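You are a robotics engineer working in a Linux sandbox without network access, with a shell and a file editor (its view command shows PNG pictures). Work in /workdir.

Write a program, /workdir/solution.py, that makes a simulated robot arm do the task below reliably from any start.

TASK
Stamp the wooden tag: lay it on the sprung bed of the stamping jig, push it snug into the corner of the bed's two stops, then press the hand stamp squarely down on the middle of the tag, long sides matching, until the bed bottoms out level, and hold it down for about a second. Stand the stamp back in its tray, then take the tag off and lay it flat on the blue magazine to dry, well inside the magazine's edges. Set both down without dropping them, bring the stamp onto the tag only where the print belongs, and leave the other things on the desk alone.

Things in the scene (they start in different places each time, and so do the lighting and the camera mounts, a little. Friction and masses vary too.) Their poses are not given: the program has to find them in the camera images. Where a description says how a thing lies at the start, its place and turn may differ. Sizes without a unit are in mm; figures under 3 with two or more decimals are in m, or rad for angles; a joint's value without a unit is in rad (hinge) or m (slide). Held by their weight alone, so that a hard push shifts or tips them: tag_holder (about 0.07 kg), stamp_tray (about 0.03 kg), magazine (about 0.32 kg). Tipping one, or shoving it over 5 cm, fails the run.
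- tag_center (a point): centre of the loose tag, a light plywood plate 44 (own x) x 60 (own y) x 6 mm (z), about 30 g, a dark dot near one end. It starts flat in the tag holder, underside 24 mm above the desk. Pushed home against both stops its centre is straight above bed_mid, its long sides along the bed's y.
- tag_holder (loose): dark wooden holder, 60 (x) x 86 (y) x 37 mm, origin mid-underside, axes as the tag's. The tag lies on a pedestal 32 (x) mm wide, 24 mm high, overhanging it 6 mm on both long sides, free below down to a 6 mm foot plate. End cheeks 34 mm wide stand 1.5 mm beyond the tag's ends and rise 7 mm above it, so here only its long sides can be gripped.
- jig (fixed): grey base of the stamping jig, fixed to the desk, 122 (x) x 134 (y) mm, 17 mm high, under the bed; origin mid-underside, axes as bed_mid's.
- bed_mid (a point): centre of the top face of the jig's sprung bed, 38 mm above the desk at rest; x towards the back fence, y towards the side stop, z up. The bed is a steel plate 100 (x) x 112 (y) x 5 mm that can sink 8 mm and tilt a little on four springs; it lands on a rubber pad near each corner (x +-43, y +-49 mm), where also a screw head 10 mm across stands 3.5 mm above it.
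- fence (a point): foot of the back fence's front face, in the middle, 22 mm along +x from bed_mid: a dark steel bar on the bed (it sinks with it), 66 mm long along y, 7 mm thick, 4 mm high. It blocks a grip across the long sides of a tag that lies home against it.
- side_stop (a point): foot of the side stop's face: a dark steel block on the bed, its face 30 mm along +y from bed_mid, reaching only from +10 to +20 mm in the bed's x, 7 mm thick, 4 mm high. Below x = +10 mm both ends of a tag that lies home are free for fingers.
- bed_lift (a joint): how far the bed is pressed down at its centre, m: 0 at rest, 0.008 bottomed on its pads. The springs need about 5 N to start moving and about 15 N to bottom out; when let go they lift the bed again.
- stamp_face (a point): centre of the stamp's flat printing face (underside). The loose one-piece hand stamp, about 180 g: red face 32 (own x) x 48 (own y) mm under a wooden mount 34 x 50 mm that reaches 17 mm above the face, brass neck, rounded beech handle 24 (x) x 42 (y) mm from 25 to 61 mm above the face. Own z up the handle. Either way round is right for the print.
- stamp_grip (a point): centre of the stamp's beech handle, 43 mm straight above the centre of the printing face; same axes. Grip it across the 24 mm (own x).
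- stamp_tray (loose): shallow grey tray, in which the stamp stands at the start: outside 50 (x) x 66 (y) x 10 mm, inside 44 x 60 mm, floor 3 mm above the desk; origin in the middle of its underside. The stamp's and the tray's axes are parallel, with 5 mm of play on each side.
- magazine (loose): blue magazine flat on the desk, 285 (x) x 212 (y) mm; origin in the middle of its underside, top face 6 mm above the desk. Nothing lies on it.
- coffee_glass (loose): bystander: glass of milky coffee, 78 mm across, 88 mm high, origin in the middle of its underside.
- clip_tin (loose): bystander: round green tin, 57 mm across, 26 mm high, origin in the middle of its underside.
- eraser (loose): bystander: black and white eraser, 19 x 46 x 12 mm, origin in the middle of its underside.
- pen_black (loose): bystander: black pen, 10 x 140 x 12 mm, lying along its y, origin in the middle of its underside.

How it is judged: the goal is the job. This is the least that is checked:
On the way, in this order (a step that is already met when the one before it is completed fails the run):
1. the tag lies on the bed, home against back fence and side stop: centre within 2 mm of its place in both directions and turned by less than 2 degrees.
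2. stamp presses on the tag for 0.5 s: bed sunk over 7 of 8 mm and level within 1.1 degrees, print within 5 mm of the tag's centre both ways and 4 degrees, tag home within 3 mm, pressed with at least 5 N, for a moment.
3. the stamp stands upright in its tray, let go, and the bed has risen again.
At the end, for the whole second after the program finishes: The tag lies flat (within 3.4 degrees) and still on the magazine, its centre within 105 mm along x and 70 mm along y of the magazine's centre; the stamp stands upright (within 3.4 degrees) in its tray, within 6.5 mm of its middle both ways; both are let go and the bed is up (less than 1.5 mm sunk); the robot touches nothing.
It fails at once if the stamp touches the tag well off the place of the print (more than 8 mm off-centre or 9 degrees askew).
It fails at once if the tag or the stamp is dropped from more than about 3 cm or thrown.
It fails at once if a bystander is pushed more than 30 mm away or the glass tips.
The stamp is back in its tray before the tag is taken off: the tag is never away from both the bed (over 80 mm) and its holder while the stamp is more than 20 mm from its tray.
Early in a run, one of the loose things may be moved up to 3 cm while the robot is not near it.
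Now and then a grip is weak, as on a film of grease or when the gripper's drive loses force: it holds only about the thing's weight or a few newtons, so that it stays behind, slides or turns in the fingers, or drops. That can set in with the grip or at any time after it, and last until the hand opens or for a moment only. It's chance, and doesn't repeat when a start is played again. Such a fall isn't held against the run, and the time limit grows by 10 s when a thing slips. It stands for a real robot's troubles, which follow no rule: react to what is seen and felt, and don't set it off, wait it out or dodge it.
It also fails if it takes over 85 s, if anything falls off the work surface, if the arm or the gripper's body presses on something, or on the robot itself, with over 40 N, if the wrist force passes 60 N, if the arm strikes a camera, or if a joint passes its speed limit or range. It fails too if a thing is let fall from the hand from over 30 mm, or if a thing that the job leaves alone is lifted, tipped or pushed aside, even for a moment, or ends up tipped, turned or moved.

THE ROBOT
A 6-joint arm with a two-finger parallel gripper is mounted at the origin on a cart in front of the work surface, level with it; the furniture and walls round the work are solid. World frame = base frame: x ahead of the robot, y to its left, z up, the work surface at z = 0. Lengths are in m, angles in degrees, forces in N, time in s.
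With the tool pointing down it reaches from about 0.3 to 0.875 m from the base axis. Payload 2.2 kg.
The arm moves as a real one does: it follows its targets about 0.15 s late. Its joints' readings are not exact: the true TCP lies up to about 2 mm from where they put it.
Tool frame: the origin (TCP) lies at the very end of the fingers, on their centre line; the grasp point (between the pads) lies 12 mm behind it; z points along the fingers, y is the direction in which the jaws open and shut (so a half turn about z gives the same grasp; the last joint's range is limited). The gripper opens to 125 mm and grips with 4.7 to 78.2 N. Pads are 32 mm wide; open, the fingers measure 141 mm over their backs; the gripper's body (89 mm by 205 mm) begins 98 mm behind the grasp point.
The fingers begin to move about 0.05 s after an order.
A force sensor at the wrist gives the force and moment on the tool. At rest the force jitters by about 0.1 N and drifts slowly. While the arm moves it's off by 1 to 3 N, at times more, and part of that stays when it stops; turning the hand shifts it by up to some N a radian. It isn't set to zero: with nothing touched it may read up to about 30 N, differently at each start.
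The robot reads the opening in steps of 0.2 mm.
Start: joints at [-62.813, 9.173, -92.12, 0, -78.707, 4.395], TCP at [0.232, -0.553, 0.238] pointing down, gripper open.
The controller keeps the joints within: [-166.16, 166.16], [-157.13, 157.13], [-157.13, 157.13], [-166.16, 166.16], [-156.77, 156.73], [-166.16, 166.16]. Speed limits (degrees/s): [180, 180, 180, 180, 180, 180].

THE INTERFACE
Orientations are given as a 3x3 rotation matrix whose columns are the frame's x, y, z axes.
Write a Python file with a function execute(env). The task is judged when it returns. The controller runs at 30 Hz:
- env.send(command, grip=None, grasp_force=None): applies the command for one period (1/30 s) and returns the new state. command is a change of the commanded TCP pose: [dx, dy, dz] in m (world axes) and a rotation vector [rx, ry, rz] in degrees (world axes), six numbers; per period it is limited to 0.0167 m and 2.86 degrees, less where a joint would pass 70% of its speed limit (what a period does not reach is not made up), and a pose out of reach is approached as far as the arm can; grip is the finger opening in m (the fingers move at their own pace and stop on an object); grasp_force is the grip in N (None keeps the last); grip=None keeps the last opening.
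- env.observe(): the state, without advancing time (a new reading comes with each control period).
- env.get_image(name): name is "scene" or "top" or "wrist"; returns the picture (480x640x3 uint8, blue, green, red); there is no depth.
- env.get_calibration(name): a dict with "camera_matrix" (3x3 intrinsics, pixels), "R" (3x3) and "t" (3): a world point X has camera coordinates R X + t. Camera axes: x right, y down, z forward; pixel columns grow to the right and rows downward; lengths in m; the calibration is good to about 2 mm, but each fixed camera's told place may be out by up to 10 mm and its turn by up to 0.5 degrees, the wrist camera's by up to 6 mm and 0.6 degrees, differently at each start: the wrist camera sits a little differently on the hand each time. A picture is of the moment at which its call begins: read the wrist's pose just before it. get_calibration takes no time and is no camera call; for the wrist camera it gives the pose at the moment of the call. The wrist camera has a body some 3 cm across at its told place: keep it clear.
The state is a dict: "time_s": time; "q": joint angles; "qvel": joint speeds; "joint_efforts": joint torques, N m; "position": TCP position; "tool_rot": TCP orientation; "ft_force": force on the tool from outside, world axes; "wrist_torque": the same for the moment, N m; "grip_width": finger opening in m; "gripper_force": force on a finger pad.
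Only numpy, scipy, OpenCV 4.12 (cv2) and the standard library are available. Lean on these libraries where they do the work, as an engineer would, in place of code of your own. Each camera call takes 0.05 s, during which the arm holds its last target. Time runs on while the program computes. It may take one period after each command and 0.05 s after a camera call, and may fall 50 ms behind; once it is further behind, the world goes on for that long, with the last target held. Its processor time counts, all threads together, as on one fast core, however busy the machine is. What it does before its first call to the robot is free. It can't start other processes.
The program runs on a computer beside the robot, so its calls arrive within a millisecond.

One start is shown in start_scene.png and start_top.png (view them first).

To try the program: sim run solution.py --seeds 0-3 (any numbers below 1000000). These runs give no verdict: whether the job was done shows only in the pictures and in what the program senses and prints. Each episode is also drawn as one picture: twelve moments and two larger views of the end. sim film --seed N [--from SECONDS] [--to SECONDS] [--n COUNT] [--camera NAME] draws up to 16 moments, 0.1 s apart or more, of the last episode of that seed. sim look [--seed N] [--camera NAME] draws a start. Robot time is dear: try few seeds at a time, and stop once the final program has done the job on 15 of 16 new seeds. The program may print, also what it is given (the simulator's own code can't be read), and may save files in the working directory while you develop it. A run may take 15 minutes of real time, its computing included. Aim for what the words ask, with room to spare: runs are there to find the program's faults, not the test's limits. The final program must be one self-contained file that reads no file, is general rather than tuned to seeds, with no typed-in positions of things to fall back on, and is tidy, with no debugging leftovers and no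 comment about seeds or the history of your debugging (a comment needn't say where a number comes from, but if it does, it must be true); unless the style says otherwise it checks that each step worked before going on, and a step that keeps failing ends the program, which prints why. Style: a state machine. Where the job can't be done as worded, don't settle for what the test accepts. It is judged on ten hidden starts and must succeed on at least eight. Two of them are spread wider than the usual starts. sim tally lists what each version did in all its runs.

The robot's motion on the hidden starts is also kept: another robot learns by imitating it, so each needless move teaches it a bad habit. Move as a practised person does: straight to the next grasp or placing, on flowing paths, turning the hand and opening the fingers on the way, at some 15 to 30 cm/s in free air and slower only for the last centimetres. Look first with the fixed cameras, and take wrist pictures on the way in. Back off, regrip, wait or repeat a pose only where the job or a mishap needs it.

View /workdir/start_scene.png

View /workdir/start_top.png

```bash
cd /workdir; ls -la; sim --help; sim run --help; sim look --help; sim film --help; nproc; python3 -V
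```

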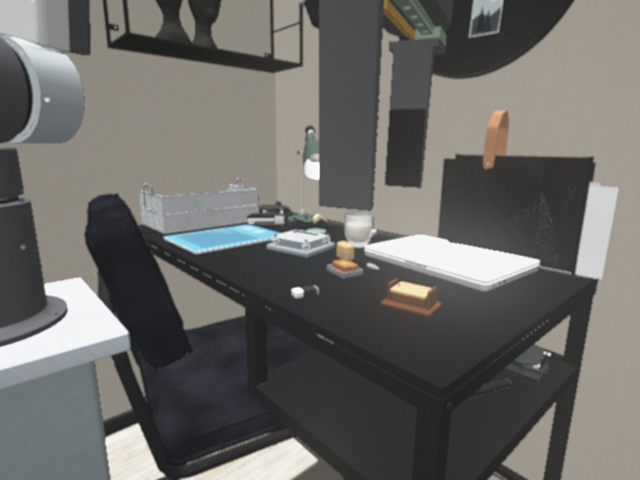

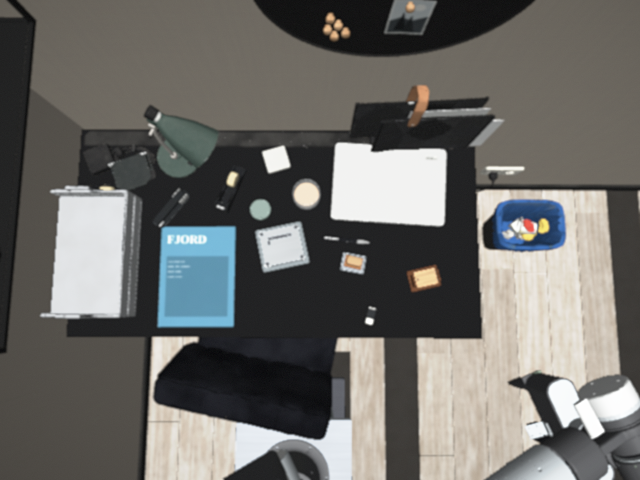

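```text
total 748
drwxr-xr-x  3 agent agent   4096 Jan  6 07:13 .
drwxr-xr-x 23 root  root    4096 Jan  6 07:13 ..
drwxr-xr-x  2 agent agent   4096 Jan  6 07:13 pics
-rw-r--r--  1 agent agent 396255 Jan  1  1970 start_scene.png
-rw-r--r--  1 agent agent 353848 Jan  1  1970 start_top.png
usage: sim [-h] {run,look,film,tally} ...

positional arguments:
  {run,look,film,tally}

options:
  -h, --help            show this help message and exit
usage: sim run [-h] [--seeds SEEDS] [--film] program

positional arguments:
  program

options:
  -h, --help     show this help message and exit
  --seeds SEEDS
  --film
usage: sim look [-h] [--seed SEED] [--camera CAMERA]

options:
  -h, --help       show this help message and exit
  --seed SEED
  --camera CAMERA
usage: sim film [-h] [--seed SEED] [--from START] [--to STOP] [--n N]
                [--camera CAMERA]

options:
  -h, --help       show this help message and exit
  --seed SEED
  --from START
  --to STOP
  --n N
  --camera CAMERA
4
Python 3.13.15
```

```bash
cd /workdir; mkdir -p d; cat > grab.py <<'E'
import numpy as np, cv2, pickle, time, os
def execute(env):
    s=env.observe()
    out={'s':s}
    for n in ('scene','top','wrist'):
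        out[n]=(env.get_image(n),env.get_calibration(n))
    k=len([f for f in os.listdir('d') if f.startswith('g')])
    pickle.dump(out,open('d/g%d_%d.pkl'%(k,os.getpid()),'wb'))
    np.set_printoptions(precision=4,suppress=True)
    print(s)
    for n in ('scene','top','wrist'):
        c=out[n][1]; print(n,c, -np.array(c['R']).T@c['t'])
E
sim run grab.py --seeds 0-0; ls pics d; sim look --seed 1 --camera top; sim tally
```

```text
seed 0: ran (1.45 s)
  peaks (forces smoothed over 0.04 s; joint_speed as a share of its limit): {'wrist_N': 0.82, 'joint_speed': 0.0}
  printed:
    {'time_s': 0.0, 'q': array([-62.8101,   9.5271, -92.6881,   0.1347, -78.7117,   4.3919]), 'qvel': array([ 0.0356,  0.358 , -0.7104,  0.0752, -0.2839,  0.0394]), 'joint_efforts': array([  0.0154, -39.7253,  29.922 ,  -1.8078,  -0.1141,   0.0076]), 'position': array([ 0.2307, -0.5476,  0.2294]), 'tool_rot': array([[ 0.387 , -0.9221, -0.0053],
           [-0.9219, -0.387 ,  0.0154],
           [-0.0163, -0.0011, -0.9999]]), 'ft_force': array([  3.7797,   7.3101, -12.2474]), 'wrist_torque': array([ 0.2277, -0.0141,  0.0628]), 'gripper_force': 0.0, 'grip_width': 0.12509499999999998}
    scene {'camera_matrix': array([[391.7411,   0.    , 317.3063],
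           [  0.    , 391.7411, 237.951 ],
           [  0.    ,   0.    ,   1.    ]]), 'R': array([[ 0.7445, -0.6667, -0.0346],
           [-0.1585, -0.1262, -0.9793],
           [ 0.6485,  0.7346, -0.1996]]), 't': array([-0.5077,  0.1471,  0.5992])} [ 0.0127 -0.7601  0.2461]
    top {'camera_matrix': array([[481.9423,   0.    , 316.9533],
           [  0.    , 481.9423, 240.7399],
           [  0.    ,   0.    ,   1.    ]]), 'R': array([[-0.0002, -1.    ,  0.0015],
           [-0.9945,  0.    , -0.1047],
           [ 0.1047, -0.0015, -0.9945]]), 't': array([-0.0511,  0.6363,  1.3089])} [ 0.4957 -0.0492  1.3684]
    wrist {'camera_matrix': array([[512.0219,   0.    , 313.7145],
           [  0.    , 512.0219, 233.4579],
           [  0.    ,   0.    ,   1.    ]]), 'R': array([[-0.9218, -0.3876, -0.001 ],
           [-0.3762,  0.894 ,  0.2433],
           [-0.0934,  0.2247, -0.9699]]), 't': array([0.009 , 0.5455, 0.5833])} [ 0.268  -0.6152  0.4331]
1 run
d:
g0_867.pkl

pics:
picture: /workdir/pics/look_1.png
version 1, grab.py: 1 runs, on seeds 0; peak wrist force 1 N, highest fall 0 mm, largest shift of a thing to be left alone 0 mm
The program as it stands hasn't run.
```

```bash
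cd /workdir; for s in 2 3 4 5 6 7 8 9 10 11 12; do sim look --seed $s --camera top; done; sim look --seed 1 --camera scene; ls pics; python3 -c "
import cv2,glob,numpy as np
print([cv2.imread(f).shape for f in glob.glob('pics/*')])"; sim tally
```

```text
picture: /workdir/pics/look_2.png
picture: /workdir/pics/look_3.png
picture: /workdir/pics/look_4.png
picture: /workdir/pics/look_5.png
picture: /workdir/pics/look_6.png
picture: /workdir/pics/look_7.png
picture: /workdir/pics/look_8.png
picture: /workdir/pics/look_9.png
picture: /workdir/pics/look_10.png
picture: /workdir/pics/look_11.png
picture: /workdir/pics/look_12.png
picture: /workdir/pics/look_13.png
look_1.png
look_10.png
look_11.png
look_12.png
look_13.png
look_2.png
look_3.png
look_4.png
look_5.png
look_6.png
look_7.png
look_8.png
look_9.png
[(480, 640, 3), (480, 640, 3), (480, 640, 3), (480, 640, 3), (480, 640, 3), (480, 640, 3), (480, 640, 3), (480, 640, 3), (480, 640, 3), (480, 640, 3), (480, 640, 3), (480, 640, 3), (480, 640, 3)]
version 1, grab.py: 1 runs, on seeds 0; peak wrist force 1 N, highest fall 0 mm, largest shift of a thing to be left alone 0 mm
The program as it stands hasn't run.
```

```bash
cd /workdir; python3 -c "
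import cv2,numpy as np
ims=[cv2.imread('pics/look_%d.png'%i)[110:370,60:520] for i in range(1,13)]
ims=[cv2.resize(i,None,fx=1.4,fy=1.4,interpolation=cv2.INTER_CUBIC) for i in ims]
cv2.imwrite('m.png',np.vstack([np.hstack(ims[i:i+3]) for i in range(0,12,3)]))
import pickle
d=pickle.load(open('d/g0_867.pkl','rb'))
cv2.imwrite('w.png',np.hstack([d['wrist'][0],cv2.resize(d['top'][0][180:340,240:460],(660,480),interpolation=cv2.INTER_CUBIC)]))
s=d['s'];c=d['wrist'][1];T=s['tool_rot'];print(T.T@c['R'].T, T.T@(-c['R'].T@c['t']-s['position']))
"
```

View /workdir/m.png

View /workdir/w.png

```text
[[ 6.17337666e-04 -9.73781451e-01 -2.27484734e-01]
 [ 9.99999807e-01  5.85522515e-04  2.07339550e-04]
 [-6.87059743e-05 -2.27484818e-01  9.73781625e-01]] [ 0.07345445 -0.00848911 -0.20485976]
```

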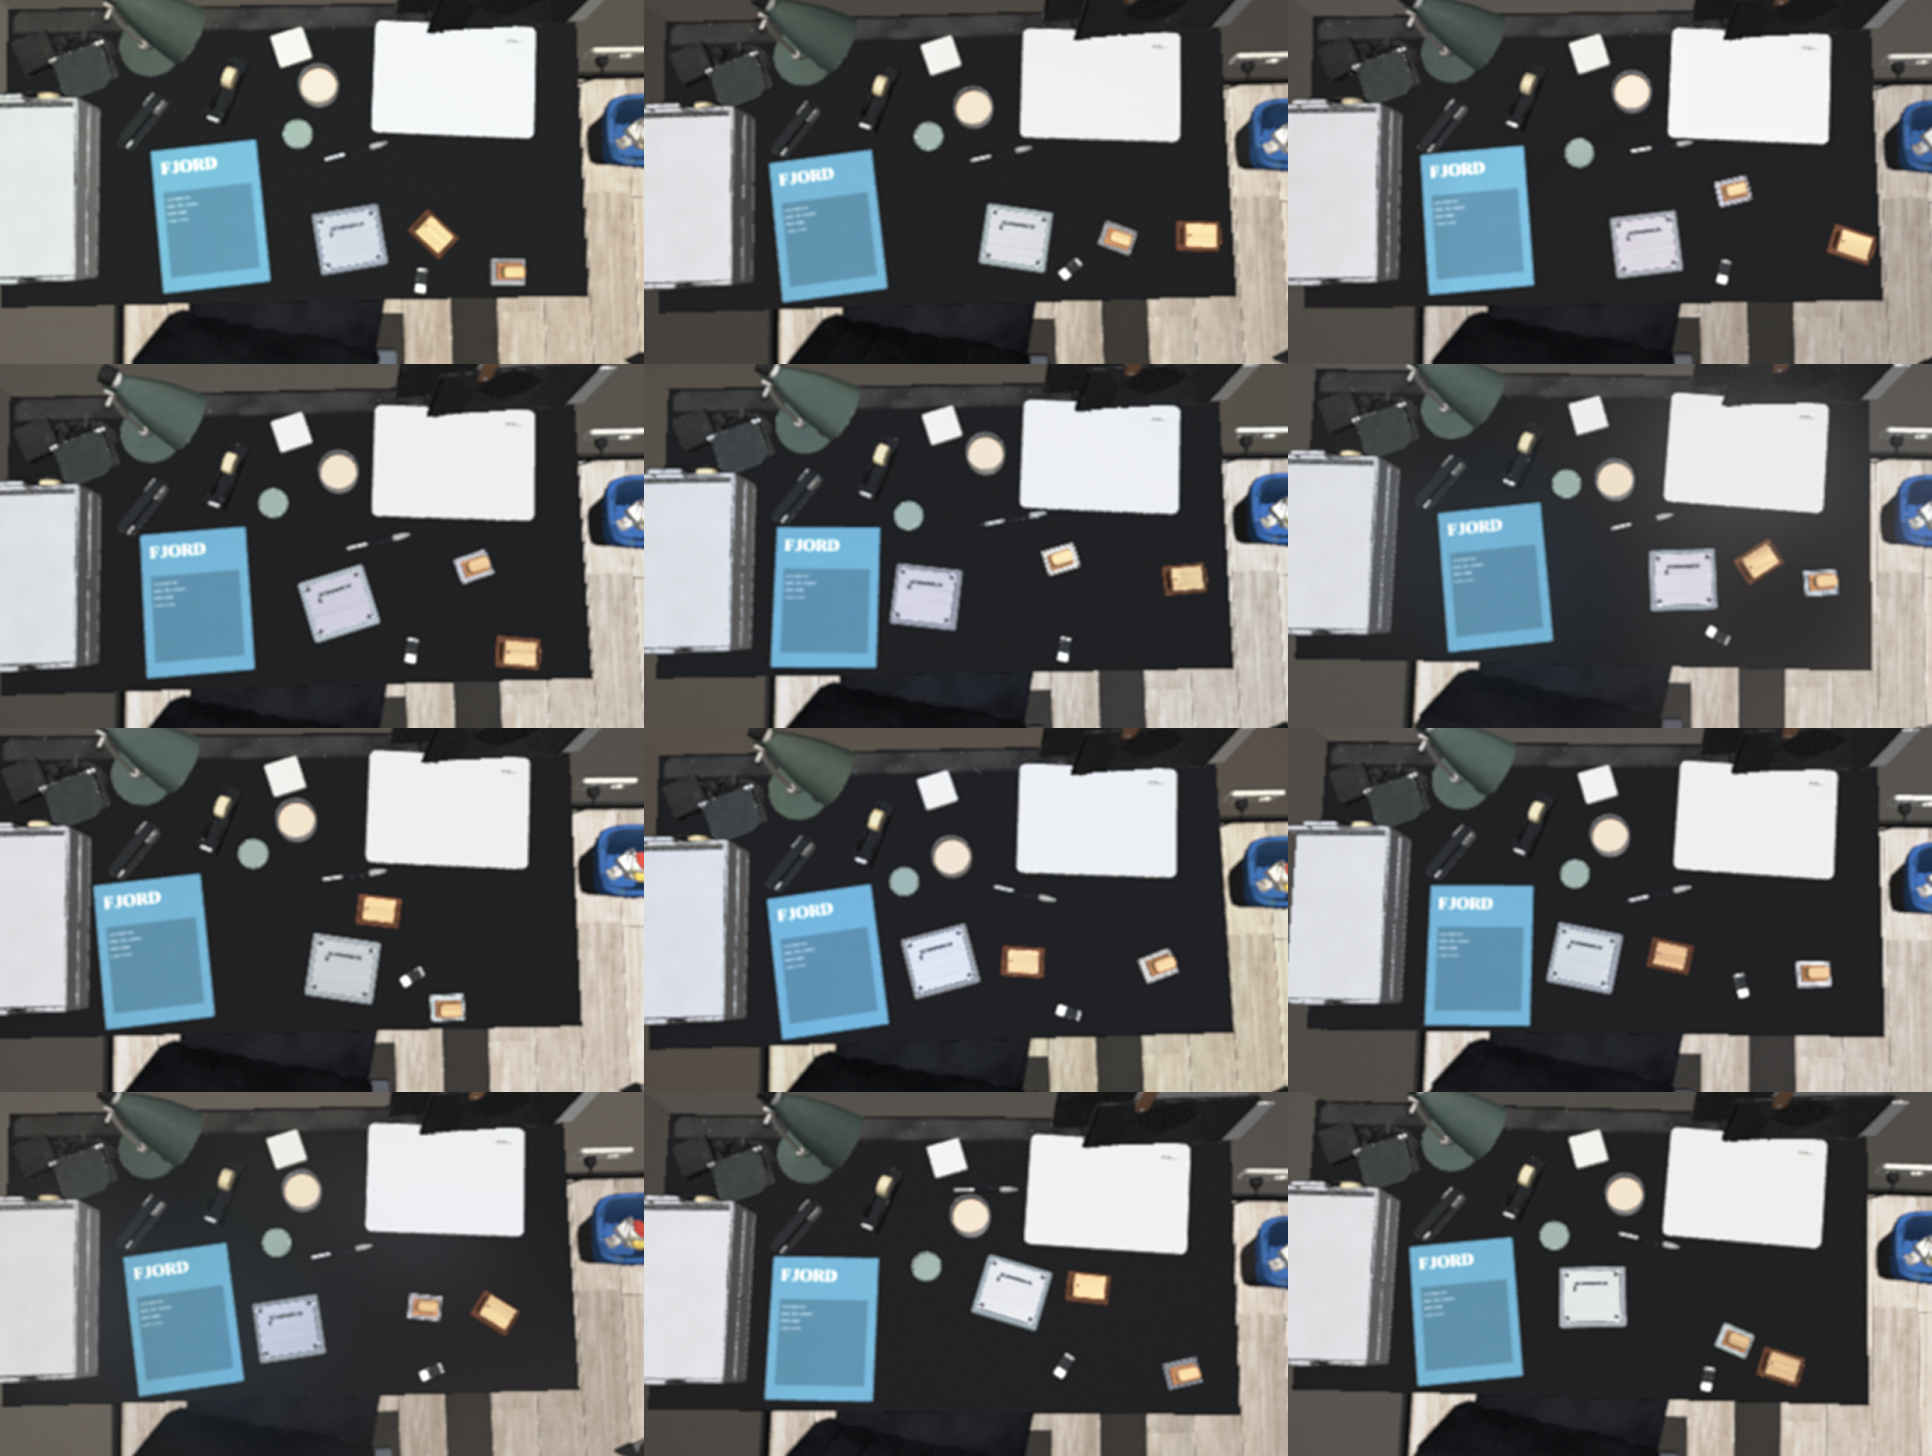

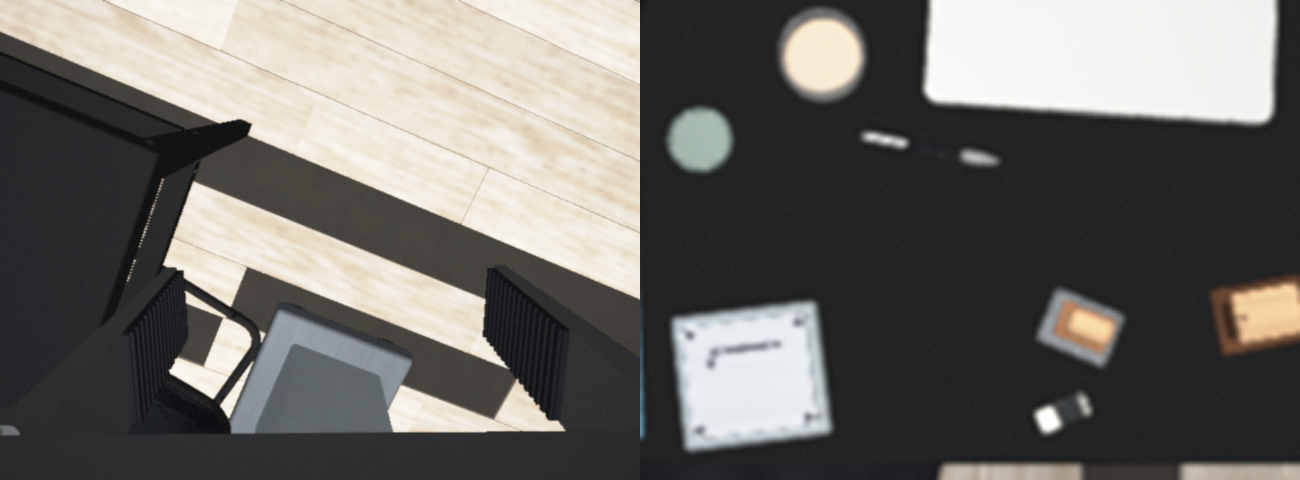

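```bash
cd /workdir; cat > ex1.py <<'E'
import numpy as np, cv2, pickle, os
from scipy.spatial.transform import Rotation as Ro
def down(psi):
    c,s=np.cos(np.radians(psi)),np.sin(np.radians(psi))
    return np.array([[c,s,0],[s,-c,0],[0,0,-1.]])
def back(c,uv,z):
    d=c['R'].T@np.linalg.solve(c['camera_matrix'],[uv[0],uv[1],1]);o=-c['R'].T@c['t']
    return o+d*(z-o[2])/d[2]
def execute(env):
    log=[];shots=[]
    s=env.observe()
    def shot(n,tag):
        s=env.observe();c=env.get_calibration(n);im=env.get_image(n);shots.append((tag,n,s,c,im));return im,c
    im,c=shot('top','start');shot('scene','start');shot('wrist','start')
    f=im.astype(int)
    m=((f[...,2]-f[...,0]>45)).astype(np.uint8)
    n,l,st,ce=cv2.connectedComponentsWithStats(m)
    B=[(st[i,4],back(c,ce[i],.03)) for i in range(1,n) if st[i,4]>80]
    B=sorted([b for b in B if .35<b[1][0]<.7 and -.5<b[1][1]<.1],key=lambda b:-b[0]);print(B)
    tag,stamp=B[0][1],B[1][1]
    m=(f.min(2)>140).astype(np.uint8);m=cv2.morphologyEx(m,cv2.MORPH_CLOSE,np.ones((5,5)))
    n,l,st,ce=cv2.connectedComponentsWithStats(m)
    J=[back(c,ce[i],.03) for i in range(1,n) if 1500<st[i,4]<2800];J=[j for j in J if .35<j[0]<.7 and abs(j[1])<.3];print(J);jig=J[0]
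    P=[s['position'].copy(),s['tool_rot'].copy()]
    def step(p,R,g=None):
        s=env.send(np.r_[p-P[0],Ro.from_matrix(R@P[1].T).as_rotvec(degrees=True)],grip=g);P[0]=p;P[1]=R;log.append((p,R,s))
    def go(p,R,T,g=None,mid=None,rest=12):
        p0,R0=P[0].copy(),P[1].copy();rv=Ro.from_matrix(R@R0.T).as_rotvec();N=int(T*30)
        for i in range(1,N+1):
            u=i/N;u=u**3*(10-15*u+6*u*u)
            step(p0+(np.array(p)-p0)*u,Ro.from_rotvec(rv*u).as_matrix()@R0,g)
            if mid and i in (N//2,3*N//4):shot('wrist',mid)
        for i in range(rest):step(P[0],P[1],g)
    for i in range(10):step(P[0],P[1])
    go([*tag[:2],.13],down(-90),2,mid='mv');shot('wrist','tag13')
    go([*tag[:2],.07],down(-90),.7,.075);shot('wrist','tag7')
    go([*stamp[:2],.14],down(-90),1.2);shot('wrist','st14')
    go([*stamp[:2],.09],down(-90),.7,.055);shot('wrist','st9')
    go([*jig[:2],.14],down(-90),1.5,.125,mid='mvj');shot('wrist','j14');shot('scene','j14');shot('top','j14')
    go([*jig[:2],.07],down(-90),.8,.044);shot('wrist','j7')
    go([*jig[:2],.08],down(0),1.4,.024,mid='mvj');shot('wrist','j8_0');shot('scene','j8_0')
    go([*jig[:2],.11],down(80),1.4,.0);shot('wrist','j11_80');shot('scene','j11')
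    go(np.r_[jig[:2],.10],Ro.from_euler('y',15,degrees=True).as_matrix()@down(0),1.4,.125);shot('wrist','jt1')
    go(np.r_[jig[:2],.10],Ro.from_euler('x',15,degrees=True).as_matrix()@down(0),1.,.09);shot('wrist','jt2')
    go(np.r_[jig[:2]+[.02,.06],.2],down(-30),1.,.125);shot('wrist','j20')
    pickle.dump((log,shots),open('d/ex1_%d.pkl'%os.getpid(),'wb'))
E
sim run ex1.py --seeds 1-1; ls d pics
```

```text
seed 1: ran (20.33 s)
  peaks (forces smoothed over 0.04 s; joint_speed as a share of its limit): {'wrist_N': 3.69, 'joint_speed': 0.56}
  printed:
    [(np.int32(561), array([ 0.49565942, -0.20559014,  0.03      ])), (np.int32(237), array([ 0.42026509, -0.35495876,  0.03      ]))]
    [array([ 0.48819186, -0.04066543,  0.03      ])]
seed 1 drawn, picture: /workdir/pics/film_2_1.png
1 run
d:
ex1_1068.pkl
g0_867.pkl

pics:
film_2_1.png
look_1.png
look_10.png
look_11.png
look_12.png
look_13.png
look_2.png
look_3.png
look_4.png
look_5.png
look_6.png
look_7.png
look_8.png
look_9.png
```

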